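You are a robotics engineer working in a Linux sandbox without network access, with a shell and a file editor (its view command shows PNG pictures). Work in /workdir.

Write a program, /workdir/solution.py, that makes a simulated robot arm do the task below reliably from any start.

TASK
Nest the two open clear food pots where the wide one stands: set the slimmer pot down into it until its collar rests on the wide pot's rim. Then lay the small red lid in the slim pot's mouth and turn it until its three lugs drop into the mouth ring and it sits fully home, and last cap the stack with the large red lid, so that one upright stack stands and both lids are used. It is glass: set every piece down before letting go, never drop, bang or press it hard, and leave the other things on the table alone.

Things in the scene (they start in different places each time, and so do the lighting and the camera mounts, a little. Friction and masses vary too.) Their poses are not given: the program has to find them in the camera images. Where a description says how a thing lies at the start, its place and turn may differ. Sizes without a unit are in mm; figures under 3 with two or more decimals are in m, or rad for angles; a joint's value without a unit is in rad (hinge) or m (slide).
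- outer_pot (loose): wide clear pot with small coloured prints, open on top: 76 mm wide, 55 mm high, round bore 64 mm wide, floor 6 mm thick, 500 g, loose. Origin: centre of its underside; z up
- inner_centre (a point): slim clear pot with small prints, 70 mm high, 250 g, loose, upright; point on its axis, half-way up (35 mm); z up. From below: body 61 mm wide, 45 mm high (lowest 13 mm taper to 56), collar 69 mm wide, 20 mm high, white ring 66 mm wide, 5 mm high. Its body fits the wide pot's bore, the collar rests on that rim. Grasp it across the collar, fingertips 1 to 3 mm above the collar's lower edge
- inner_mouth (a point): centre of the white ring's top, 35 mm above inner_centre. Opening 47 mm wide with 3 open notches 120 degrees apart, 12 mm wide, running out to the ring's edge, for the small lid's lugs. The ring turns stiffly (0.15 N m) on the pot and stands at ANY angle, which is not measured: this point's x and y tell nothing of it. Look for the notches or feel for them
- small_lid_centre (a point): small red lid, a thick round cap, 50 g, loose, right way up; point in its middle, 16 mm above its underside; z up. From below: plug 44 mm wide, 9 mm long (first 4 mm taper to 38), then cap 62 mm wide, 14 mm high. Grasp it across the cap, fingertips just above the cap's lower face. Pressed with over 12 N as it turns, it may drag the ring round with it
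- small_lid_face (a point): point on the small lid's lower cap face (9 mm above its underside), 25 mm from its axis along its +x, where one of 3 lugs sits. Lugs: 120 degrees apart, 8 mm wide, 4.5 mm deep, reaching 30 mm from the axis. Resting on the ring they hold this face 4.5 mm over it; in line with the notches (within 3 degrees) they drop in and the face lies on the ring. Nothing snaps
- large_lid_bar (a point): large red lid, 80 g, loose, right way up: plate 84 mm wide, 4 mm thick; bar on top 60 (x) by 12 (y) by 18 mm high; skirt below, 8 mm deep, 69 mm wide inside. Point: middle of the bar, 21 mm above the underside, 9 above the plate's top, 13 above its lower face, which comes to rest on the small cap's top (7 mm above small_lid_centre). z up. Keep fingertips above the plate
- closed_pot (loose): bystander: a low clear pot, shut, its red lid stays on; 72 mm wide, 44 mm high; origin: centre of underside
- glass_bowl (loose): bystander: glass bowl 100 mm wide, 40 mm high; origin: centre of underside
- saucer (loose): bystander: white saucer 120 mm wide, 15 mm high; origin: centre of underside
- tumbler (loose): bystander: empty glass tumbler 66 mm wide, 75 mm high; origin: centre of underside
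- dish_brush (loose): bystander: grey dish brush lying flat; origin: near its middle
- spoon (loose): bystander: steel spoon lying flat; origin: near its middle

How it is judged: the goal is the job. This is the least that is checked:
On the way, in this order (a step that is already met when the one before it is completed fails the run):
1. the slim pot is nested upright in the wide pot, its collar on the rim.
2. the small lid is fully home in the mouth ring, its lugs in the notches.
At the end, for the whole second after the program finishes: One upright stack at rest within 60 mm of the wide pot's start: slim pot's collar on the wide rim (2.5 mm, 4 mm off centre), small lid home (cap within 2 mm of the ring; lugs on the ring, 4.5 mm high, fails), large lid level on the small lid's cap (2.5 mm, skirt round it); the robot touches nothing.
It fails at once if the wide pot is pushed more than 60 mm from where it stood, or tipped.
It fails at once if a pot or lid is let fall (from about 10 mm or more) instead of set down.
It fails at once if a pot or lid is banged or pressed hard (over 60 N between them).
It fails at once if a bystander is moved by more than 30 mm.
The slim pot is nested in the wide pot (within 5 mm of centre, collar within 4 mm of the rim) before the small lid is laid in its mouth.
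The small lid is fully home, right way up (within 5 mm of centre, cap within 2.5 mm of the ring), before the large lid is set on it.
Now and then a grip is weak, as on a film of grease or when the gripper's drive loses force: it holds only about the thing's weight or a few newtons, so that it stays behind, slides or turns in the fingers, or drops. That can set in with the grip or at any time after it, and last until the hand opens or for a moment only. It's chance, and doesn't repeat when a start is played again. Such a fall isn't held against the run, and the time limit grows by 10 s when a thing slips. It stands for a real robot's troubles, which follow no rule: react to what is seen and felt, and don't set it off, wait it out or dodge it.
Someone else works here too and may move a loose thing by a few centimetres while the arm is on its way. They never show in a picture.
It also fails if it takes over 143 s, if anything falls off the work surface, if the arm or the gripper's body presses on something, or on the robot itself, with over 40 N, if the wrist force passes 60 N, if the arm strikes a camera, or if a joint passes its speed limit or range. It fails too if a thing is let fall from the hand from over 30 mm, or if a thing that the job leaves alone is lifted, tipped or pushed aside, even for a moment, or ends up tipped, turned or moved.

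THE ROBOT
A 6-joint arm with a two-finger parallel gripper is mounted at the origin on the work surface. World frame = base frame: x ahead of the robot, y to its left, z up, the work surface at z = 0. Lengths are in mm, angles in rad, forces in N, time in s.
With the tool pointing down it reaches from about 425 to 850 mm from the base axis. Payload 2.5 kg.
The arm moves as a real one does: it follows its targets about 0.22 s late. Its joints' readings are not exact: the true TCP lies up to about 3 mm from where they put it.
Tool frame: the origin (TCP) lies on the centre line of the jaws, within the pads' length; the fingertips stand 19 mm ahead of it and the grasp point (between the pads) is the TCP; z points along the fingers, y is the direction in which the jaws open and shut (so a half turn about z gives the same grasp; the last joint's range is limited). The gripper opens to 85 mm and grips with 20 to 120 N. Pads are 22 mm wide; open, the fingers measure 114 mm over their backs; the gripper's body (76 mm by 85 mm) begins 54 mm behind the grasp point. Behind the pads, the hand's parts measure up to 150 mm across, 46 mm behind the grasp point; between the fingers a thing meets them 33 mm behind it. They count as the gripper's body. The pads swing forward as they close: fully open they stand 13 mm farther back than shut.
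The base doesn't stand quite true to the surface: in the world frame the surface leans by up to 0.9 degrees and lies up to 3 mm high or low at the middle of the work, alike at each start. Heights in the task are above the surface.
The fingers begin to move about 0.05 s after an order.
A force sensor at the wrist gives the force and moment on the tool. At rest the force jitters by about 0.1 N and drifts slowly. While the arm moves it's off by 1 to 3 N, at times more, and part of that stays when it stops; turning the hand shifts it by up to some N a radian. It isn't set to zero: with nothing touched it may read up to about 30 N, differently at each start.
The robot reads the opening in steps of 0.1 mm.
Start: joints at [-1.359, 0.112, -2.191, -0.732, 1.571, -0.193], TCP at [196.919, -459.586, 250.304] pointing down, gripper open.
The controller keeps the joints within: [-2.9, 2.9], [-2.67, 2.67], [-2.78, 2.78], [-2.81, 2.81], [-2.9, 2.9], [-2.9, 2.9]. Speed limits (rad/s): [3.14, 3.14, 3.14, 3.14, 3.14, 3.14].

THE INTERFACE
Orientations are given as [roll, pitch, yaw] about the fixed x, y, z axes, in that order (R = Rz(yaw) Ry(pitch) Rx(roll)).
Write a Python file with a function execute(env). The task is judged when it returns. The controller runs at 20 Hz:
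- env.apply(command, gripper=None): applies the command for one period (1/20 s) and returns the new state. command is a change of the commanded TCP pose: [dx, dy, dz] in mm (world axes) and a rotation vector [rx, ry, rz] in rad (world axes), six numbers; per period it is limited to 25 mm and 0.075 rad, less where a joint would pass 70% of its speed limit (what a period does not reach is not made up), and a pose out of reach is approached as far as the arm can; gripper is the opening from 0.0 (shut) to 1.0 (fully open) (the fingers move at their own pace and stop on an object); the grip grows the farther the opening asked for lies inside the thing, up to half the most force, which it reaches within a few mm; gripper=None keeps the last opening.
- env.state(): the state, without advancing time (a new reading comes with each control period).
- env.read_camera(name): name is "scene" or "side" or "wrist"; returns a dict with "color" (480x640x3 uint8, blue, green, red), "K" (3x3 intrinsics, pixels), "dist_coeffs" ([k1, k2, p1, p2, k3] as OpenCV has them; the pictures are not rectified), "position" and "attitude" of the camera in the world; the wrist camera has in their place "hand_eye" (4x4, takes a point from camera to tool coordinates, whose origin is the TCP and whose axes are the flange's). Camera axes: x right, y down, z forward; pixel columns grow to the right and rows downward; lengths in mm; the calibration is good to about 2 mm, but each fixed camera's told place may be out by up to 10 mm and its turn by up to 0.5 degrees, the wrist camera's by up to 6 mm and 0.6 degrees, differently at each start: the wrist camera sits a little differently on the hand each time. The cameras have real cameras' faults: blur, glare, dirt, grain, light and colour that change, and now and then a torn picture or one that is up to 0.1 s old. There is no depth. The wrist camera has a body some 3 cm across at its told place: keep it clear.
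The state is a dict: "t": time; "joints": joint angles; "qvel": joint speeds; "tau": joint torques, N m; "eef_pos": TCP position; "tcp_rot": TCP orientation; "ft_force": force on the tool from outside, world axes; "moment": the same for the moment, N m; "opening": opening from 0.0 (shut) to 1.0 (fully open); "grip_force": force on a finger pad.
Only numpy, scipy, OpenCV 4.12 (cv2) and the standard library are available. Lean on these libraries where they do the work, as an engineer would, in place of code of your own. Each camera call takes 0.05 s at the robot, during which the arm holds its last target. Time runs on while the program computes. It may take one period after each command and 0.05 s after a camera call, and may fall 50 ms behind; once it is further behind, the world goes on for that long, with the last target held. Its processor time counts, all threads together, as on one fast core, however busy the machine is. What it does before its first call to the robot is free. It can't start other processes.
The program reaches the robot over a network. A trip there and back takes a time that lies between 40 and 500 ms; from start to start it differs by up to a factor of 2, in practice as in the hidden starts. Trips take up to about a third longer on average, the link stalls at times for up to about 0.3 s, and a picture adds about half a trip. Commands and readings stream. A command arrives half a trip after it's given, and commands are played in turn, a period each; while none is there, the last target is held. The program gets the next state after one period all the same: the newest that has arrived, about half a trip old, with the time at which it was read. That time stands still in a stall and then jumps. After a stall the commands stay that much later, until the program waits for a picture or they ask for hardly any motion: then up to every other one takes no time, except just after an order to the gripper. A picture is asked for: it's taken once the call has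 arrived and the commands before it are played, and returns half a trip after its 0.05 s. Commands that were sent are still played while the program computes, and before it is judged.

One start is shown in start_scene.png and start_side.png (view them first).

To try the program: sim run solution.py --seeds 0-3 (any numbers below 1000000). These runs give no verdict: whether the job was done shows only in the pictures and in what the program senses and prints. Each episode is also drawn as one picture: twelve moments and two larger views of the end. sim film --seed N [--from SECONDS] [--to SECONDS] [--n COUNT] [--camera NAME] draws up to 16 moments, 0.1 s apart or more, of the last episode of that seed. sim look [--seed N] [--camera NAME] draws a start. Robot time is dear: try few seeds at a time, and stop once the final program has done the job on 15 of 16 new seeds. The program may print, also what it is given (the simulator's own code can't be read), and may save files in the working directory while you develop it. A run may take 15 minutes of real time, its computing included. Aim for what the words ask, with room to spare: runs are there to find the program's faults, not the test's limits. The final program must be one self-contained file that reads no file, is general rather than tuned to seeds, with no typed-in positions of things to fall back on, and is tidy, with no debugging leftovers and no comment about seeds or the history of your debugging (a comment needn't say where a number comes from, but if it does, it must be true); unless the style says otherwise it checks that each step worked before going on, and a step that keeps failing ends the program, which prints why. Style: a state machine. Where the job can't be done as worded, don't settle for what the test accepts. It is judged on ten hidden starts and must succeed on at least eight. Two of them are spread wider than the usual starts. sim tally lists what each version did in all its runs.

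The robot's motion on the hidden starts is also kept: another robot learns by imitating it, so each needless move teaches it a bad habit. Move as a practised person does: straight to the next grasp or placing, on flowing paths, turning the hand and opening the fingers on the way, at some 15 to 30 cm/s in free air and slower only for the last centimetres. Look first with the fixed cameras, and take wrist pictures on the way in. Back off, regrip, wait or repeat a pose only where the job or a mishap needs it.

View /workdir/start_scene.png

View /workdir/start_side.png

```bash
cd /workdir; ls -la; sim --help; nproc; python3 -c "import cv2,scipy,numpy;print(cv2.__version__,scipy.__version__,numpy.__version__)"; pip list 2>/dev/null
```

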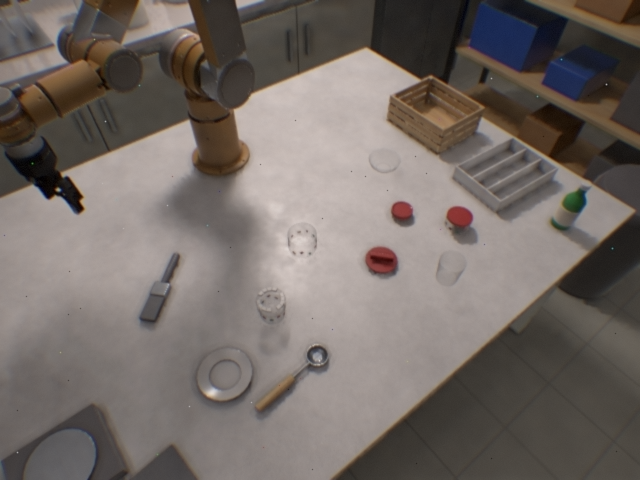

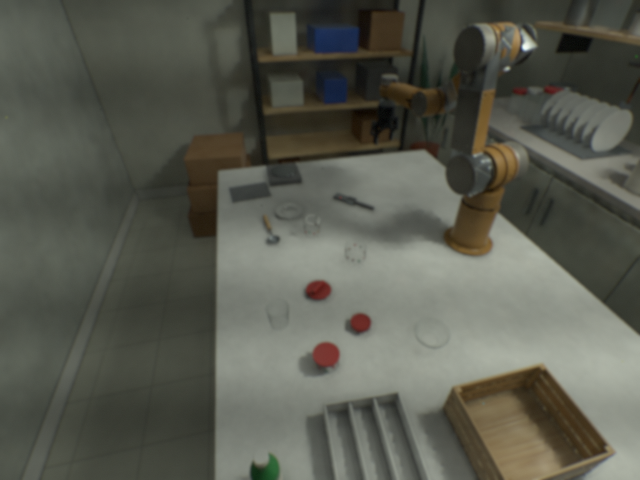

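```text
total 664
drwxr-xr-x  3 agent agent   4096 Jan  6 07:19 .
drwxr-xr-x 23 root  root    4096 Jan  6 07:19 ..
drwxr-xr-x  2 agent agent   4096 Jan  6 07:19 pics
-rw-r--r--  1 agent agent 351295 Jan  1  1970 start_scene.png
-rw-r--r--  1 agent agent 313308 Jan  1  1970 start_side.png
usage: sim [-h] {run,look,film,tally} ...

positional arguments:
  {run,look,film,tally}

options:
  -h, --help            show this help message and exit
4
4.12.0 1.16.1 2.3.5
```

```bash
cd /workdir; for c in run look film tally; do sim $c --help; done; ls pics; sim tally; time sim look --seed 1; ls pics
```

```text
usage: sim run [-h] [--seeds SEEDS] [--film] program

positional arguments:
  program

options:
  -h, --help     show this help message and exit
  --seeds SEEDS
  --film
usage: sim look [-h] [--seed SEED] [--camera CAMERA]

options:
  -h, --help       show this help message and exit
  --seed SEED
  --camera CAMERA
usage: sim film [-h] [--seed SEED] [--from START] [--to STOP] [--n N]
                [--camera CAMERA]

options:
  -h, --help       show this help message and exit
  --seed SEED
  --from START
  --to STOP
  --n N
  --camera CAMERA
usage: sim tally [-h] [program]

positional arguments:
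  program

options:
  -h, --help  show this help message and exit
no runs yet
picture: /workdir/pics/look_1.png
look_1.png

real	0m7.373s
user	0m0.061s
sys	0m0.012s
```

View /workdir/pics/look_1.png

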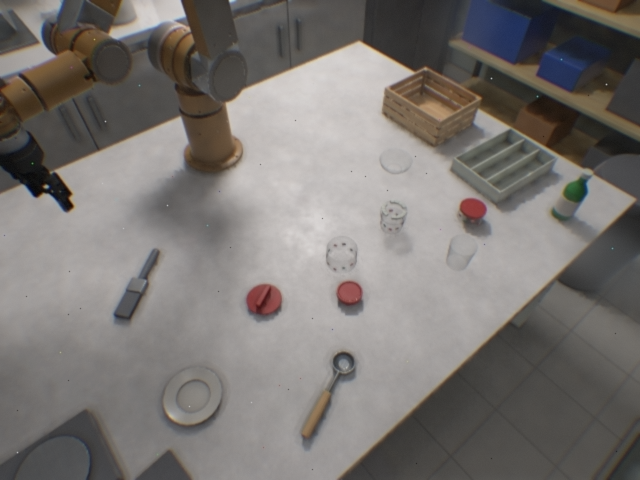

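```bash
cd /workdir; mkdir -p data; cat > grab.py <<'E'
import pickle,time,numpy as np,os
def execute(env):
    s=env.state(); print(s)
    out={'state':s}
    for n in ['scene','side','wrist']:
        c=env.read_camera(n); out[n]=c
        print(n,{k:np.round(v,4).tolist() for k,v in c.items() if k!='color'}, env.state()['t'])
    for n in ['scene','side']:
        out[n+'2']=env.read_camera(n)
    pickle.dump(out,open('data/g_%d.pkl'%(time.time()*1000),'wb'))
E
time sim run grab.py --seeds 0-1; ls data pics
```

```text
seed 0: ran (5.2 s)
  peaks (forces smoothed over 0.04 s; joint_speed as a share of its limit): {'wrist_N': 0.04, 'joint_speed': 0.0}
  printed:
    {'t': 0.0, 'joints': array([-1.35847386,  0.11152206, -2.19801305, -0.72721421,  1.5708082 ,
           -0.19250976]), 'qvel': array([ 0.00133959, -0.00095465, -0.00177348, -0.00079343, -0.00153193,
            0.00012404]), 'tau': array([-1.27360721e-01, -3.04716113e+01,  1.95582328e+01, -5.77392514e+00,
           -6.28748405e-03,  4.02842412e-03]), 'eef_pos': array([ 196.11193796, -455.7736556 ,  246.12836028]), 'tcp_rot': array([-3.13937599,  0.0113094 , -1.16595163]), 'ft_force': array([  5.58430851,  10.62994998, -17.79858937]), 'moment': array([ 0.33136917, -0.02054102,  0.09280502]), 'grip_force': 0.0, 'opening': 1.0004683840749415}
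    scene {'K': [[435.75, 0.0, 321.75], [0.0, 434.58, 248.39], [0.0, 0.0, 1.0]], 'dist_coeffs': [-0.0518, 0.0537, 0.0002, 0.0012, -0.0175], 'position': [1034.165, -402.0651, 940.8195], 'attitude': [-2.5215, -0.006, 0.9112]} 0.5167
    side {'K': [[334.0, 0.0, 324.9286], [0.0, 334.0, 240.9286], [0.0, 0.0, 1.0]], 'dist_coeffs': [-0.0207, 0.0, 0.0, 0.0, 0.0], 'position': [772.9767, 835.1683, 780.4679], 'attitude': [-2.2457, -0.0103, 2.9102]} 1.3417
    wrist {'K': [[333.7333, 0.0, 319.5], [0.0, 338.4667, 239.5], [0.0, 0.0, 1.0]], 'dist_coeffs': [-0.0428, -0.001, 0.0, 0.0, 0.0], 'hand_eye': [[-0.0007, -0.9544, -0.2984, 74.3267], [1.0, -0.0009, 0.0004, 13.9437], [-0.0007, -0.2984, 0.9544, -123.8222], [0.0, 0.0, 0.0, 1.0]]} 2.0833
seed 1: ran (5.31 s)
  peaks (forces smoothed over 0.04 s; joint_speed as a share of its limit): {'wrist_N': 0.04, 'joint_speed': 0.0}
  printed:
    {'t': 0.0, 'joints': array([-1.35846948,  0.11152608, -2.19801917, -0.72721857,  1.57080944,
           -0.19249816]), 'qvel': array([-1.32779058e-04,  8.32715974e-05, -1.45945387e-03,  4.09299872e-06,
            2.56521930e-03,  1.98182886e-03]), 'tau': array([-1.25194297e-01, -3.04847117e+01,  1.95631774e+01, -5.77244151e+00,
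            4.75212776e-03,  9.33556910e-03]), 'eef_pos': array([ 196.1137978 , -455.77088788,  246.12464491]), 'tcp_rot': array([-3.1393738 ,  0.01131485, -1.16595884]), 'ft_force': array([  1.55449411, -10.20734397,  -4.59159014]), 'moment': array([0.03096133, 0.00680216, 0.01127244]), 'grip_force': 0.0, 'opening': 1.0004683840749415}
    scene {'K': [[435.75, 0.0, 321.75], [0.0, 434.58, 248.39], [0.0, 0.0, 1.0]], 'dist_coeffs': [-0.0518, 0.0537, 0.0002, 0.0012, -0.0175], 'position': [1039.0708, -422.4572, 898.7275], 'attitude': [-2.4897, -0.0116, 0.8831]} 0.5333
    side {'K': [[334.0, 0.0, 324.9286], [0.0, 334.0, 240.9286], [0.0, 0.0, 1.0]], 'dist_coeffs': [-0.0207, 0.0, 0.0, 0.0, 0.0], 'position': [772.5202, 849.1331, 795.3148], 'attitude': [-2.2519, 0.0258, 2.8773]} 1.425
    wrist {'K': [[333.7333, 0.0, 319.5], [0.0, 338.4667, 239.5], [0.0, 0.0, 1.0]], 'dist_coeffs': [-0.0428, -0.001, 0.0, 0.0, 0.0], 'hand_eye': [[-0.0007, -0.9544, -0.2984, 74.3266], [1.0, -0.0009, 0.0004, 13.9445], [-0.0007, -0.2984, 0.9544, -123.821], [0.0, 0.0, 0.0, 1.0]]} 2.1333
2 run
data:
g_1799220029594.pkl
g_1799220030953.pkl

pics:
look_1.png

real	0m14.175s
user	0m0.053s
sys	0m0.008s
```

```bash
cd /workdir; cat > lib0.txt <<'E'
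import pickle,time,numpy as np,os
from scipy.spatial.transform import Rotation as Rot
def Rdown(yaw,pitch=0): return Rot.from_euler('xyz',[np.pi,pitch,yaw])
class A:
    def __init__(s,env):
        s.env=env; st=env.state(); s.p=np.array(st['eef_pos']); s.R=Rot.from_euler('xyz',st['tcp_rot']); s.log=[]; s.pics=[]; s.st=st
    def step(s,p,R,g=None):
        s.st=s.env.apply(np.r_[p-s.p,(R*s.R.inv()).as_rotvec()],g); s.p=np.array(p,float); s.R=R
        s.log.append((dict(s.st),s.p.copy(),R.as_euler('xyz'),g)); return s.st
    def hold(s,n,g=None):
        for i in range(n): s.step(s.p,s.R,g)
    def move(s,p,R=None,v=250,g=None):
        p=np.array(p,float); R=s.R if R is None else R; p0=s.p.copy(); R0=s.R; rv=(R*R0.inv()).as_rotvec()
        T=max(np.linalg.norm(p-p0)/v*1.5,np.linalg.norm(rv)*1.5/1.2,0.5); n=int(np.ceil(T*20))
        for i in range(1,n+1):
            u=i/n; u=u*u*(3-2*u); s.step(p0+(p-p0)*u,Rot.from_rotvec(rv*u)*R0,g)
    def pic(s,n,tag=''):
        a=dict(s.env.state()); c=s.env.read_camera(n); c['before']=a; c['after']=dict(s.env.state()); c['name']=n; c['tag']=tag; c['cmd']=s.p.copy(); s.pics.append(c); return c
    def save(s,pre): pickle.dump((s.log,s.pics),open('data/%s_%d.pkl'%(pre,time.time()*1000),'wb'))
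E
cat > an0.py <<'E'
import pickle,glob,numpy as np,cv2
from scipy.spatial.transform import Rotation as Rot
def back(c,uv,z):
    n=cv2.undistortPoints(np.array([[uv]],float),np.array(c['K']),np.array(c['dist_coeffs']))[0,0]
    d=Rot.from_euler('xyz',c['attitude']).apply([n[0],n[1],1]); p=np.array(c['position']); return p+d*(z-p[2])/d[2]
f=sorted(glob.glob('data/g_*'))
for g,pts in zip(f,[[(302,239),(271,305),(402,211),(381,260),(459,217),(451,268),(385,160),(225,374),(317,355),(160,290)],[(342,254),(393,217),(349,292),(264,299),(472,208)]]):
    o=pickle.load(open(g,'rb'))
    for p in pts: print(p,back(o['scene'],p,25).round())
    cv2.imwrite('pics/t%d.png'%f.index(g),np.vstack([np.hstack([o['scene']['color'],o['side']['color']]),np.hstack([o['wrist']['color'],cv2.resize(o['scene']['color'][180:340,230:443],(640,480),interpolation=cv2.INTER_CUBIC)])]))
E
python3 an0.py
```

View /workdir/pics/t0.png

```text
(302, 239) [475. -11.  25.]
(271, 305) [ 584. -186.   25.]
(402, 211) [568. 259.  25.]
(381, 260) [650. 100.  25.]
(459, 217) [680. 364.  25.]
(451, 268) [776. 217.  25.]
(385, 160) [391. 369.  25.]
(225, 374) [ 658. -356.   25.]
(317, 355) [ 745. -181.   25.]
(160, 290) [ 386. -366.   25.]
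(342, 254) [566.  33.  25.]
(393, 217) [556. 222.  25.]
(349, 292) [663. -24.  25.]
(264, 299) [ 554. -197.   25.]
(472, 208) [666. 420.  25.]
```

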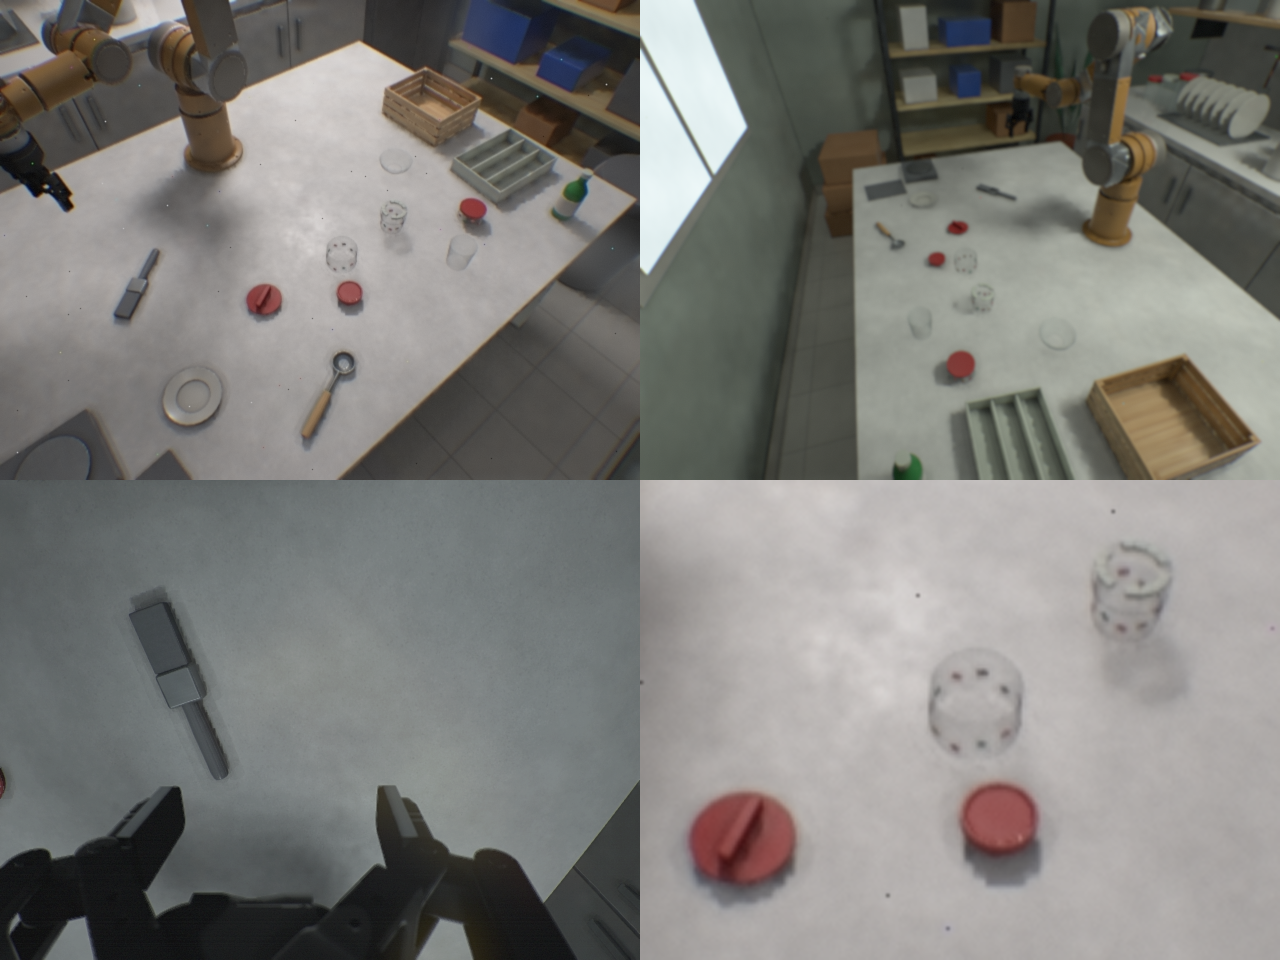

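```bash
cd /workdir; cat lib0.txt > ex1.py; cat >> ex1.py <<'E'
def touch(a,x,y,g):
    a.move([x,y,45],Rdown(0),g=g); a.move([x,y,(26 if g==0 else 16)],v=60); a.hold(16)
    f0=np.mean([l[0]['ft_force'] for l in a.log[-4:]],0)
    while a.st['ft_force'][2]-f0[2]<2 and a.p[2]>-5: a.step(a.p-[0,0,.1],a.R)
    a.hold(16); print('touch',x,y,g,a.p.round(2),a.st['eef_pos'].round(2),(a.st['ft_force']-f0).round(1),a.st['t'])
    for k in range(2):
        a.step(a.p+[0,0,.5],a.R);a.hold(16); print('   ',a.p.round(2),a.st['eef_pos'].round(2),(a.st['ft_force']-f0).round(1))
    a.move([x,y,120])
def execute(env):
    a=A(env); a.pic('scene'); a.pic('side')
    for n,(x,y) in [('large',(554,-197)),('small',(663,-24)),('wide',(566,33)),('slim',(556,222))]:
        for dx,z in [(-30,180),(-50,110),(0,110)]:
            a.move([x+dx,y,z],Rdown(0)); a.hold(6); a.pic('wrist',n)
            print(n,a.p,(a.env.state()['eef_pos']-a.p).round(2),(Rot.from_euler('xyz',a.env.state()['tcp_rot'])*a.R.inv()).as_rotvec().round(4))
    a.move([470,130,130])
    try:
        touch(a,470,130,0); touch(a,680,110,0); touch(a,690,-130,0); touch(a,460,-100,0); touch(a,460,-100,0.8)
    finally: a.save('e1')
E
time sim run ex1.py --seeds 1
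```

```text
seed 1: ran (80.95 s)
  peaks (forces smoothed over 0.04 s; joint_speed as a share of its limit): {'wrist_N': 30.86, 'joint_speed': 0.29}
  printed:
    large [ 524. -197.  180.] [ 0.65 -4.09  4.33] [-0.0024 -0.0116 -0.0007]
    large [ 504. -197.  110.] [ 1.29 -3.86  4.89] [-0.0027 -0.0122  0.0003]
    large [ 554. -197.  110.] [ 0.63 -3.8   4.15] [-0.0019 -0.0114 -0.0001]
    small [633. -24. 180.] [ 0.63 -4.18  3.97] [-0.0022 -0.0109 -0.0005]
    small [613. -24. 110.] [ 1.31 -3.78  5.13] [-0.0026 -0.0125 -0.    ]
    small [663. -24. 110.] [ 0.57 -3.87  4.15] [-0.0022 -0.0112 -0.    ]
    wide [536.  33. 180.] [ 1.47 -4.1   3.93] [-0.002  -0.0115 -0.0002]
    wide [516.  33. 110.] [ 1.31 -3.67  5.09] [-0.0024 -0.0124 -0.    ]
    wide [566.  33. 110.] [ 0.34 -3.81  4.08] [-0.0021 -0.011   0.    ]
    slim [526. 222. 180.] [ 0.81 -4.23  3.93] [-0.0024 -0.0109 -0.0005]
    slim [506. 222. 110.] [ 1.31 -3.71  5.02] [-0.0019 -0.0125 -0.    ]
    slim [556. 222. 110.] [ 0.56 -3.8   4.15] [-0.0024 -0.0113  0.    ]
    touch 470 130 0 [470.  130.   13.9] [471.31 126.16  19.67] [-11.8  -1.6  20.6] 34.2333
        [470.  130.   14.4] [471.3  126.16  19.66] [-12.3  -1.7  21.4]
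        [470.  130.   14.9] [471.3  126.16  19.67] [-10.9  -1.4  18.2]
    touch 680 110 0 [680. 110.  16.] [681.96 106.27  22.07] [-5.9 -1.  10.7] 45.0083
        [680.  110.   16.5] [681.97 106.26  22.07] [-6.5 -1.1 11.1]
        [680. 110.  17.] [681.97 106.27  22.07] [-6.5 -1.2 11.3]
    touch 690 -130 0 [ 690.  -130.    16.9] [ 691.94 -134.14   23.02] [-5.8  2.2 10.7] 55.575
        [ 690.  -130.    17.4] [ 691.94 -134.14   23.02] [-6.3  2.3 11. ]
        [ 690.  -130.    17.9] [ 691.94 -134.14   23.01] [-6.2  2.3 10.9]
    touch 460 -100 0 [ 460.  -100.    14.5] [ 460.85 -103.87   20.31] [-14.7   5.1  25.3] 67.2583
        [ 460. -100.   15.] [ 460.85 -103.87   20.31] [-15.4   5.5  26.4]
        [ 460.  -100.    15.5] [ 461.13 -103.96   20.34] [-9.1  3.1 17.6]
    touch 460 -100 0.8 [ 460.  -100.     7.5] [ 460.98 -104.07   13.15] [-11.    5.6  20. ] 76.7333
        [ 460. -100.    8.] [ 460.99 -104.07   13.13] [-11.5   5.9  20.8]
        [ 460.  -100.     8.5] [ 461.14 -104.11   13.19] [-8.2  3.9 15. ]
seed 1 drawn, picture: /workdir/pics/film_3_1.png
1 run

real	1m55.822s
user	0m0.043s
sys	0m0.014s
```

```bash
cd /workdir; cat > an1.py <<'E'
import pickle,glob,numpy as np,cv2
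np.set_printoptions(suppress=True,linewidth=200,precision=2)
log,pics=pickle.load(open(sorted(glob.glob('data/e1_*'))[-1],'rb'))
for p in pics: print(p['name'],p['before']['t'],p['after']['t'],p['before']['eef_pos'],p['after']['eef_pos'],p['cmd'])
for i,(s,p,r,g) in enumerate(log):
    if i<50 or 30<s['t']<36.5: print(i,round(s['t'],3),p,s['eef_pos'],s['ft_force'],round(s['opening'],3))
w=[p['color'] for p in pics if p['name']=='wrist']
for k in range(2):
    cv2.imwrite('pics/t%d.png'%k,np.vstack([np.hstack(w[k*6+j*3:k*6+j*3+3]) for j in range(2)]))
E
python3 an1.py
```

View /workdir/pics/t0.png

View /workdir/pics/t1.png

```text
scene 0.0 0.5333 [ 196.11 -455.77  246.12] [ 196.12 -455.76  246.12] [ 196.11 -455.77  246.12]
side 0.5333 1.425 [ 196.12 -455.76  246.12] [ 196.12 -455.76  246.13] [ 196.11 -455.77  246.12]
wrist 4.275 5.025 [ 497.32 -221.98  189.61] [ 524.65 -201.09  184.33] [ 524. -197.  180.]
wrist 5.85 6.6333 [ 523.24 -200.69  174.45] [ 505.29 -200.86  114.89] [ 504. -197.  110.]
wrist 7.45 8.2833 [ 515.28 -201.49  114.06] [ 554.63 -200.8   114.15] [ 554. -197.  110.]
wrist 9.825 10.7083 [608.06 -84.89 160.75] [633.63 -28.18 183.97] [633. -24. 180.]
wrist 11.5167 12.2833 [632.86 -27.64 177.46] [614.31 -27.78 115.13] [613. -24. 110.]
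wrist 13.0917 13.925 [620.14 -28.78 114.01] [663.57 -27.87 114.15] [663. -24. 110.]
wrist 15.1583 15.875 [598.06   2.25 151.33] [537.47  28.9  183.93] [536.  33. 180.]
wrist 16.775 17.525 [534.43  29.52 173.78] [517.31  29.33 115.09] [516.  33. 110.]
wrist 18.3667 19.1667 [523.77  28.46 114.06] [566.34  29.19 114.08] [566.  33. 110.]
wrist 20.7083 21.55 [538.56 161.05 162.33] [526.81 217.77 183.93] [526. 222. 180.]
wrist 22.2917 23.1167 [526.66 218.67 179.91] [507.31 218.29 115.02] [506. 222. 110.]
wrist 23.875 24.7417 [511.42 219.01 114.04] [556.56 218.2  114.15] [556. 222. 110.]
0 1.467 [ 196.49 -455.48  246.05] [ 196.12 -455.76  246.13] [  1.58 -10.01  -4.55] 1.0
1 1.483 [ 197.59 -454.61  245.83] [ 196.12 -455.76  246.12] [  1.61 -10.2   -4.59] 1.0
2 1.483 [ 199.38 -453.19  245.47] [ 196.12 -455.76  246.12] [  1.61 -10.2   -4.59] 1.0
3 1.525 [ 201.85 -451.25  244.97] [ 196.12 -455.77  246.13] [  1.59 -10.1   -4.57] 1.0
4 1.575 [ 204.95 -448.8   244.34] [ 196.12 -455.76  246.13] [  1.6  -10.1   -4.67] 1.0
5 1.725 [ 208.66 -445.87  243.59] [ 196.12 -455.77  246.13] [  1.49 -10.15  -4.57] 1.0
6 1.758 [ 212.95 -442.48  242.73] [ 196.12 -455.76  246.13] [  1.41 -10.16  -4.57] 1.0
7 1.8 [ 217.79 -438.67  241.75] [ 196.12 -455.77  246.13] [  1.52 -10.19  -4.43] 1.0
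8 1.85 [ 223.14 -434.44  240.67] [ 196.12 -455.76  246.13] [  1.54 -10.04  -4.47] 1.0
9 1.925 [ 228.99 -429.83  239.49] [ 196.12 -455.76  246.13] [  1.46 -10.19  -4.55] 1.0
10 1.975 [ 235.29 -424.85  238.22] [ 196.11 -455.77  246.13] [  1.53 -10.23  -4.59] 1.0
11 2.025 [ 242.03 -419.53  236.86] [ 196.12 -455.76  246.13] [  1.49 -10.14  -4.54] 1.0
12 2.025 [ 249.17 -413.9   235.43] [ 196.12 -455.76  246.13] [  1.49 -10.14  -4.54] 1.0
13 2.058 [ 256.67 -407.98  233.91] [ 196.11 -455.76  246.13] [  1.44 -10.12  -4.58] 1.0
14 2.108 [ 264.52 -401.78  232.33] [ 196.17 -455.74  246.13] [  1.19 -10.04  -4.7 ] 1.0
15 2.158 [ 272.68 -395.34  230.68] [ 196.78 -455.65  246.37] [ 1.33 -9.77 -5.38] 1.0
16 2.283 [ 281.12 -388.68  228.98] [ 201.06 -454.98  248.25] [  1.79 -10.07  -3.69] 1.0
17 2.325 [ 289.81 -381.82  227.23] [ 203.22 -453.62  248.14] [  1.49 -10.26  -4.15] 1.0
18 2.375 [ 298.73 -374.78  225.43] [ 206.28 -451.34  247.61] [ 1.39 -9.74 -3.99] 1.0
19 2.425 [ 307.84 -367.6   223.59] [ 209.87 -448.67  247.  ] [  1.31 -10.58  -4.48] 1.0
20 2.45 [ 317.11 -360.28  221.72] [ 211.78 -447.24  246.67] [  1.36 -10.89  -4.46] 1.0
21 2.5 [ 326.52 -352.86  219.83] [ 216.02 -444.12  246.  ] [ 1.76 -9.69 -4.55] 1.0
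22 2.55 [ 336.02 -345.35  217.91] [ 220.82 -440.54  245.19] [ 1.41 -9.81 -5.07] 1.0
23 2.625 [ 345.61 -337.79  215.98] [ 229.01 -434.3   243.68] [ 1.46 -9.55 -3.47] 1.0
24 2.675 [ 355.24 -330.19  214.03] [ 235.07 -429.65  242.52] [  2.19 -10.09  -3.55] 1.0
25 2.717 [ 364.88 -322.58  212.09] [ 240.2  -425.67  241.5 ] [  1.74 -11.06  -4.13] 1.0
26 2.767 [ 374.51 -314.98  210.15] [ 246.7  -420.61  240.3 ] [ 0.56 -9.99 -3.91] 1.0
27 2.817 [ 384.09 -307.42  208.22] [ 253.71 -415.2   239.26] [  0.81 -10.61  -3.55] 1.0
28 2.875 [ 393.6  -299.91  206.3 ] [ 262.43 -408.6   238.19] [ 1.22 -9.12 -4.72] 1.0
29 2.925 [ 403.   -292.49  204.4 ] [ 270.31 -402.6   236.92] [  0.86 -10.28  -3.9 ] 1.0
30 2.975 [ 412.27 -285.17  202.53] [ 278.44 -396.21  235.29] [  0.25 -10.05  -4.98] 1.0
31 2.992 [ 421.38 -277.99  200.69] [ 281.22 -394.02  234.73] [  0.62 -10.29  -4.9 ] 1.0
32 3.042 [ 430.3  -270.95  198.9 ] [ 289.75 -387.35  233.02] [  1.24 -10.98  -5.12] 1.0
33 3.092 [ 438.99 -264.09  197.14] [ 298.52 -380.5   231.28] [ 1.28 -9.92 -6.3 ] 1.0
34 3.15 [ 447.43 -257.43  195.44] [ 309.01 -372.3   229.19] [ 1.96 -9.96 -3.85] 1.0
35 3.2 [ 455.59 -250.99  193.8 ] [ 318.18 -365.11  227.35] [ 3.07 -9.93 -5.93] 1.0
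36 3.242 [ 463.44 -244.79  192.21] [ 325.93 -359.03  225.8 ] [ 1.66 -9.09 -6.23] 1.0
37 3.267 [ 470.95 -238.87  190.7 ] [ 330.62 -355.36  224.86] [ 1.67 -9.53 -5.35] 1.0
38 3.317 [ 478.08 -233.24  189.26] [ 340.03 -347.9   222.93] [  1.43 -10.06  -5.04] 1.0
39 3.367 [ 484.82 -227.92  187.9 ] [ 349.23 -339.98  220.53] [  0.58 -10.12  -5.49] 1.0
40 3.475 [ 491.13 -222.95  186.63] [ 369.61 -323.35  215.89] [ 2.19 -9.5  -4.59] 1.0
41 3.517 [ 496.97 -218.33  185.45] [ 377.58 -317.16  214.38] [ -0.53 -10.03  -4.26] 1.0
42 3.567 [ 502.33 -214.1   184.37] [ 387.04 -309.7   212.48] [  0.6  -10.14  -6.24] 1.0
43 3.617 [ 507.16 -210.29  183.4 ] [ 396.39 -302.28  210.56] [  2.27 -10.27  -5.99] 1.0
44 3.65 [ 511.45 -206.9   182.53] [ 402.58 -297.38  209.3 ] [ 1.83 -9.57 -6.26] 1.0
45 3.692 [ 515.16 -203.97  181.78] [ 410.22 -291.31  207.73] [  0.8  -10.31  -5.72] 1.0
46 3.742 [ 518.27 -201.53  181.16] [ 419.26 -284.13  205.88] [ 2.96 -9.5  -4.6 ] 1.0
47 3.783 [ 520.73 -199.58  180.66] [ 426.65 -278.26  204.36] [ 2.66 -8.69 -4.18] 1.0
48 3.833 [ 522.53 -198.16  180.3 ] [ 435.32 -271.35  202.57] [ 1.58 -9.5  -5.06] 1.0
49 3.883 [ 523.63 -197.29  180.08] [ 443.76 -264.63  200.82] [ 1.47 -9.94 -5.01] 1.0
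377 30.017 [470.  130.   20.7] [470.81 126.21  26.47] [ 1.83 -9.6  -4.65] 0.0
378 30.092 [470.  130.   20.6] [470.8  126.21  26.33] [ 1.69 -9.59 -4.4 ] 0.0
379 30.142 [470.  130.   20.5] [470.81 126.21  26.23] [ 1.64 -9.6  -4.41] 0.0
380 30.183 [470.  130.   20.4] [470.81 126.21  26.15] [ 1.55 -9.44 -4.63] 0.0
381 30.233 [470.  130.   20.3] [470.8  126.21  26.05] [ 1.78 -9.33 -4.49] 0.0
382 30.283 [470.  130.   20.2] [470.8  126.21  25.95] [ 1.84 -9.48 -4.54] 0.0
383 30.325 [470.  130.   20.1] [470.8  126.21  25.87] [ 1.76 -9.34 -4.6 ] 0.0
384 30.367 [470. 130.  20.] [470.8  126.21  25.79] [ 1.95 -9.38 -4.39] 0.0
385 30.417 [470.  130.   19.9] [470.8  126.21  25.68] [ 2.   -9.18 -4.6 ] 0.0
386 30.458 [470.  130.   19.8] [470.81 126.21  25.6 ] [ 2.02 -9.19 -4.6 ] 0.0
387 30.492 [470.  130.   19.7] [470.8  126.21  25.54] [ 2.14 -9.14 -4.82] 0.0
388 30.542 [470.  130.   19.6] [470.8  126.21  25.43] [ 2.04 -9.23 -4.49] 0.0
389 30.617 [470.  130.   19.5] [470.8  126.2   25.29] [ 2.03 -9.33 -4.32] 0.0
390 30.667 [470.  130.   19.4] [470.81 126.21  25.19] [ 1.95 -9.1  -4.53] 0.0
391 30.717 [470.  130.   19.3] [470.81 126.21  25.09] [ 2.   -9.02 -4.46] 0.0
392 30.792 [470.  130.   19.2] [470.8  126.21  24.94] [ 1.86 -9.34 -4.29] 0.0
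393 30.842 [470.  130.   19.1] [470.81 126.21  24.84] [ 2.14 -9.21 -4.49] 0.0
394 30.883 [470. 130.  19.] [470.8  126.2   24.75] [ 2.06 -9.31 -4.24] 0.0
395 30.933 [470.  130.   18.9] [470.8  126.21  24.65] [ 2.18 -9.39 -4.52] 0.0
396 30.983 [470.  130.   18.8] [470.8  126.21  24.55] [ 2.22 -9.55 -4.45] 0.0
397 31.025 [470.  130.   18.7] [470.8  126.21  24.47] [ 1.92 -9.49 -4.77] 0.0
398 31.075 [470.  130.   18.6] [470.81 126.21  24.37] [ 2.09 -9.39 -4.59] 0.0
399 31.125 [470.  130.   18.5] [470.8  126.21  24.27] [ 2.02 -9.49 -4.57] 0.0
400 31.192 [470.  130.   18.4] [470.8  126.21  24.14] [ 1.98 -9.39 -4.59] 0.0
401 31.242 [470.  130.   18.3] [470.8  126.21  24.04] [ 1.8  -9.51 -4.38] 0.0
402 31.292 [470.  130.   18.2] [470.8  126.21  23.94] [ 1.89 -9.62 -4.36] 0.0
403 31.342 [470.  130.   18.1] [470.8  126.21  23.84] [ 1.68 -9.69 -4.4 ] 0.0
404 31.392 [470. 130.  18.] [470.81 126.21  23.74] [ 1.78 -9.56 -4.37] 0.0
405 31.408 [470.  130.   17.9] [470.8  126.21  23.7 ] [ 2.01 -9.82 -4.33] 0.0
406 31.442 [470.  130.   17.8] [470.81 126.2   23.64] [ 1.83 -9.66 -4.25] 0.0
407 31.492 [470.  130.   17.7] [470.81 126.14  23.53] [ 1.63 -9.76 -4.49] 0.0
408 31.575 [470.  130.   17.6] [470.83 126.11  23.37] [ 1.73 -9.79 -4.59] 0.0
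409 31.625 [470.  130.   17.5] [470.83 126.12  23.27] [ 1.67 -9.75 -4.47] 0.0
410 31.675 [470.  130.   17.4] [470.83 126.11  23.17] [ 1.68 -9.55 -4.6 ] 0.0
411 31.742 [470.  130.   17.3] [470.83 126.11  23.03] [ 1.57 -9.76 -4.36] 0.0
412 31.792 [470.  130.   17.2] [470.83 126.11  22.94] [ 1.54 -9.64 -4.37] 0.0
413 31.833 [470.  130.   17.1] [470.83 126.11  22.85] [ 1.52 -9.39 -4.32] 0.0
414 31.883 [470. 130.  17.] [470.83 126.11  22.75] [ 1.39 -9.61 -4.46] 0.0
415 31.933 [470.  130.   16.9] [470.83 126.11  22.65] [ 1.63 -9.43 -4.52] 0.0
416 31.967 [470.  130.   16.8] [470.83 126.11  22.59] [ 1.58 -9.28 -4.46] 0.0
417 32.017 [470.  130.   16.7] [470.83 126.11  22.48] [ 1.63 -9.33 -4.5 ] 0.0
418 32.067 [470.  130.   16.6] [470.83 126.11  22.39] [ 1.75 -9.47 -4.46] 0.0
419 32.083 [470.  130.   16.5] [470.83 126.11  22.36] [ 1.66 -9.48 -4.64] 0.0
420 32.108 [470.  130.   16.4] [470.83 126.11  22.31] [ 1.65 -9.51 -4.44] 0.0
421 32.158 [470.  130.   16.3] [470.83 126.11  22.2 ] [ 1.51 -9.6  -4.55] 0.0
422 32.208 [470.  130.   16.2] [470.83 126.11  22.1 ] [ 1.5  -9.56 -4.4 ] 0.0
423 32.342 [470.  130.   16.1] [470.83 126.11  21.84] [ 1.62 -9.45 -4.39] 0.0
424 32.4 [470. 130.  16.] [470.83 126.11  21.72] [ 1.64 -9.54 -4.5 ] 0.0
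425 32.45 [470.  130.   15.9] [470.83 126.11  21.63] [ 1.54 -9.38 -4.34] 0.0
426 32.492 [470.  130.   15.8] [470.83 126.11  21.54] [ 1.45 -9.26 -4.33] 0.0
427 32.517 [470.  130.   15.7] [470.83 126.11  21.48] [ 1.5  -9.44 -4.31] 0.0
428 32.567 [470.  130.   15.6] [470.83 126.11  21.39] [ 1.57 -9.55 -4.32] 0.0
429 32.617 [470.  130.   15.5] [470.83 126.11  21.28] [ 1.35 -9.52 -4.39] 0.0
430 32.692 [470.  130.   15.4] [470.83 126.11  21.13] [ 1.42 -9.71 -4.28] 0.0
431 32.742 [470.  130.   15.3] [470.83 126.11  21.04] [ 1.54 -9.74 -4.15] 0.0
432 32.792 [470.  130.   15.2] [470.83 126.11  20.94] [ 1.34 -9.48 -4.23] 0.0
433 32.842 [470.  130.   15.1] [470.83 126.11  20.84] [ 1.46 -9.52 -4.28] 0.0
434 32.892 [470. 130.  15.] [470.83 126.11  20.74] [ 1.65 -9.48 -4.1 ] 0.0
435 32.917 [470.  130.   14.9] [470.83 126.11  20.68] [ 1.75 -9.65 -4.18] 0.0
436 32.967 [470.  130.   14.8] [470.83 126.11  20.59] [ 1.52 -9.61 -3.97] 0.0
437 33.017 [470.  130.   14.7] [470.83 126.11  20.48] [ 1.48 -9.71 -4.04] 0.0
438 33.083 [470.  130.   14.6] [470.83 126.11  20.36] [ 1.42 -9.71 -4.18] 0.0
439 33.133 [470.  130.   14.5] [470.83 126.11  20.25] [ 1.57 -9.84 -4.39] 0.0
440 33.2 [470.  130.   14.4] [470.83 126.11  20.12] [ 1.57 -9.77 -4.11] 0.0
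441 33.25 [470.  130.   14.3] [470.82 126.11  20.02] [ 1.55 -9.69 -4.03] 0.0
442 33.3 [470.  130.   14.2] [470.83 126.11  19.92] [ 1.72 -9.59 -4.07] 0.0
443 33.342 [470.  130.   14.1] [470.83 126.11  19.84] [ 1.56 -9.67 -4.11] 0.0
444 33.392 [470. 130.  14.] [470.85 126.11  19.77] [ 1.15 -9.84 -3.38] 0.0
445 33.433 [470.  130.   13.9] [470.87 126.11  19.75] [ 0.61 -9.75 -2.53] 0.0
446 33.442 [470.  130.   13.9] [470.88 126.11  19.75] [ 0.58 -9.73 -2.44] 0.0
447 33.492 [470.  130.   13.9] [470.91 126.11  19.74] [-0.33 -9.81 -1.13] 0.0
448 33.542 [470.  130.   13.9] [470.94 126.11  19.73] [-1.22 -9.71  0.55] 0.0
449 33.625 [470.  130.   13.9] [470.99 126.12  19.72] [ -2.71 -10.11   3.23] -0.0
450 33.675 [470.  130.   13.9] [471.02 126.13  19.71] [ -3.25 -10.11   4.34] -0.0
451 33.708 [470.  130.   13.9] [471.04 126.13  19.7 ] [ -3.65 -10.09   4.98] -0.0
452 33.75 [470.  130.   13.9] [471.07 126.13  19.7 ] [ -4.27 -10.3    5.83] -0.0
453 33.8 [470.  130.   13.9] [471.1  126.13  19.7 ] [ -4.75 -10.42   7.2 ] -0.0
454 33.867 [470.  130.   13.9] [471.15 126.14  19.7 ] [ -5.76 -10.44   8.48] -0.0
455 33.917 [470.  130.   13.9] [471.18 126.14  19.69] [ -6.54 -10.58   9.88] -0.0
456 33.967 [470.  130.   13.9] [471.2  126.14  19.68] [ -6.98 -10.87  10.84] -0.0
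457 34.042 [470.  130.   13.9] [471.25 126.15  19.68] [ -7.98 -10.96  12.5 ] -0.0
458 34.092 [470.  130.   13.9] [471.28 126.15  19.67] [ -8.64 -11.04  13.84] -0.0
459 34.133 [470.  130.   13.9] [471.3  126.15  19.67] [ -8.99 -11.01  14.57] -0.0
460 34.183 [470.  130.   13.9] [471.31 126.16  19.67] [ -9.29 -10.98  15.32] -0.0
461 34.233 [470.  130.   13.9] [471.31 126.16  19.67] [ -9.97 -11.11  15.96] -0.0
462 34.283 [470.  130.   14.4] [471.31 126.16  19.67] [-10.11 -11.05  16.2 ] -0.0
463 34.333 [470.  130.   14.4] [471.31 126.16  19.67] [-10.31 -11.01  16.4 ] -0.0
464 34.392 [470.  130.   14.4] [471.31 126.16  19.66] [-10.38 -11.14  16.6 ] -0.0
465 34.442 [470.  130.   14.4] [471.3  126.16  19.66] [-10.44 -11.15  16.82] -0.0
466 34.492 [470.  130.   14.4] [471.31 126.16  19.66] [-10.57 -11.15  16.69] -0.0
467 34.517 [470.  130.   14.4] [471.3  126.16  19.66] [-10.46 -11.07  16.85] -0.0
468 34.558 [470.  130.   14.4] [471.3  126.16  19.66] [-10.52 -11.26  16.84] -0.0
469 34.608 [470.  130.   14.4] [471.3  126.16  19.66] [-10.49 -11.24  16.86] -0.0
470 34.683 [470.  130.   14.4] [471.3  126.16  19.66] [-10.47 -11.13  16.77] -0.0
471 34.733 [470.  130.   14.4] [471.31 126.16  19.66] [-10.43 -11.14  16.8 ] -0.0
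472 34.783 [470.  130.   14.4] [471.31 126.16  19.66] [-10.49 -11.14  16.77] -0.0
473 34.808 [470.  130.   14.4] [471.3  126.16  19.66] [-10.31 -11.    16.81] -0.0
474 34.858 [470.  130.   14.4] [471.31 126.16  19.66] [-10.43 -11.14  16.84] -0.0
475 34.908 [470.  130.   14.4] [471.31 126.16  19.66] [-10.56 -11.14  16.92] -0.0
476 34.958 [470.  130.   14.4] [471.31 126.15  19.66] [-10.48 -11.28  16.88] -0.0
477 35.008 [470.  130.   14.4] [471.3  126.16  19.66] [-10.47 -11.29  16.92] -0.0
478 35.058 [470.  130.   14.4] [471.3  126.16  19.66] [-10.45 -11.16  16.74] -0.0
479 35.125 [470.  130.   14.9] [471.31 126.16  19.66] [-10.46 -11.14  16.82] -0.0
480 35.175 [470.  130.   14.9] [471.3  126.16  19.66] [-10.36 -11.16  16.86] -0.0
481 35.242 [470.  130.   14.9] [471.31 126.16  19.66] [-10.55 -11.13  16.9 ] -0.0
482 35.292 [470.  130.   14.9] [471.31 126.16  19.66] [-10.6  -11.09  16.75] -0.0
483 35.342 [470.  130.   14.9] [471.31 126.16  19.66] [-10.48 -11.2   16.83] -0.0
484 35.392 [470.  130.   14.9] [471.31 126.16  19.66] [-10.48 -11.15  16.82] -0.0
485 35.442 [470.  130.   14.9] [471.3  126.16  19.66] [-10.42 -11.26  16.94] -0.0
486 35.467 [470.  130.   14.9] [471.31 126.16  19.66] [-10.71 -11.17  16.93] -0.0
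487 35.467 [470.  130.   14.9] [471.31 126.16  19.66] [-10.71 -11.17  16.93] -0.0
488 35.508 [470.  130.   14.9] [471.3  126.16  19.66] [-10.59 -11.23  16.86] -0.0
489 35.558 [470.  130.   14.9] [471.31 126.16  19.66] [-10.49 -11.28  16.96] -0.0
490 35.667 [470.  130.   14.9] [471.31 126.16  19.66] [-10.45 -11.05  17.05] -0.0
491 35.717 [470.  130.   14.9] [471.31 126.16  19.66] [-10.61 -11.08  16.96] -0.0
492 35.783 [470.  130.   14.9] [471.3  126.16  19.66] [-10.18 -11.4   16.15] -0.0
493 35.833 [470.  130.   14.9] [471.3  126.16  19.67] [ -9.63 -10.8   14.29] -0.0
494 35.875 [470.  130.   14.9] [471.3  126.16  19.67] [ -9.12 -10.93  13.49] -0.0
495 35.875 [470.  130.   14.9] [471.3  126.16  19.67] [ -9.12 -10.93  13.49] -0.0
496 35.892 [470.   130.    16.67] [471.3  126.16  19.68] [ -9.19 -10.9   13.31] -0.0
497 35.942 [470.  130.   21.6] [471.3  126.16  19.68] [ -8.94 -10.8   12.8 ] -0.0
498 35.992 [470.   130.    29.11] [471.3  126.16  19.68] [ -8.74 -11.    12.47] -0.0
499 36.142 [470.   130.    38.63] [471.3  126.16  19.68] [ -8.68 -10.83  12.  ] -0.0
500 36.175 [470.   130.    49.58] [471.3  126.16  19.68] [ -8.59 -10.93  12.49] -0.0
501 36.225 [470.  130.   61.4] [471.3  126.15  19.68] [ -8.53 -10.88  12.3 ] -0.0
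502 36.275 [470.  130.   73.5] [471.3  126.15  19.68] [ -8.49 -10.86  12.2 ] -0.0
503 36.342 [470.   130.    85.32] [471.3  126.16  19.68] [ -8.44 -10.79  12.24] -0.0
504 36.392 [470.   130.    96.27] [471.3  126.16  19.68] [ -8.42 -10.92  12.23] -0.0
505 36.433 [470.   130.   105.79] [471.3  126.16  19.68] [ -8.45 -10.89  12.17] -0.0
506 36.483 [470.  130.  113.3] [471.3  126.15  19.68] [ -8.44 -10.74  12.16] -0.0
```

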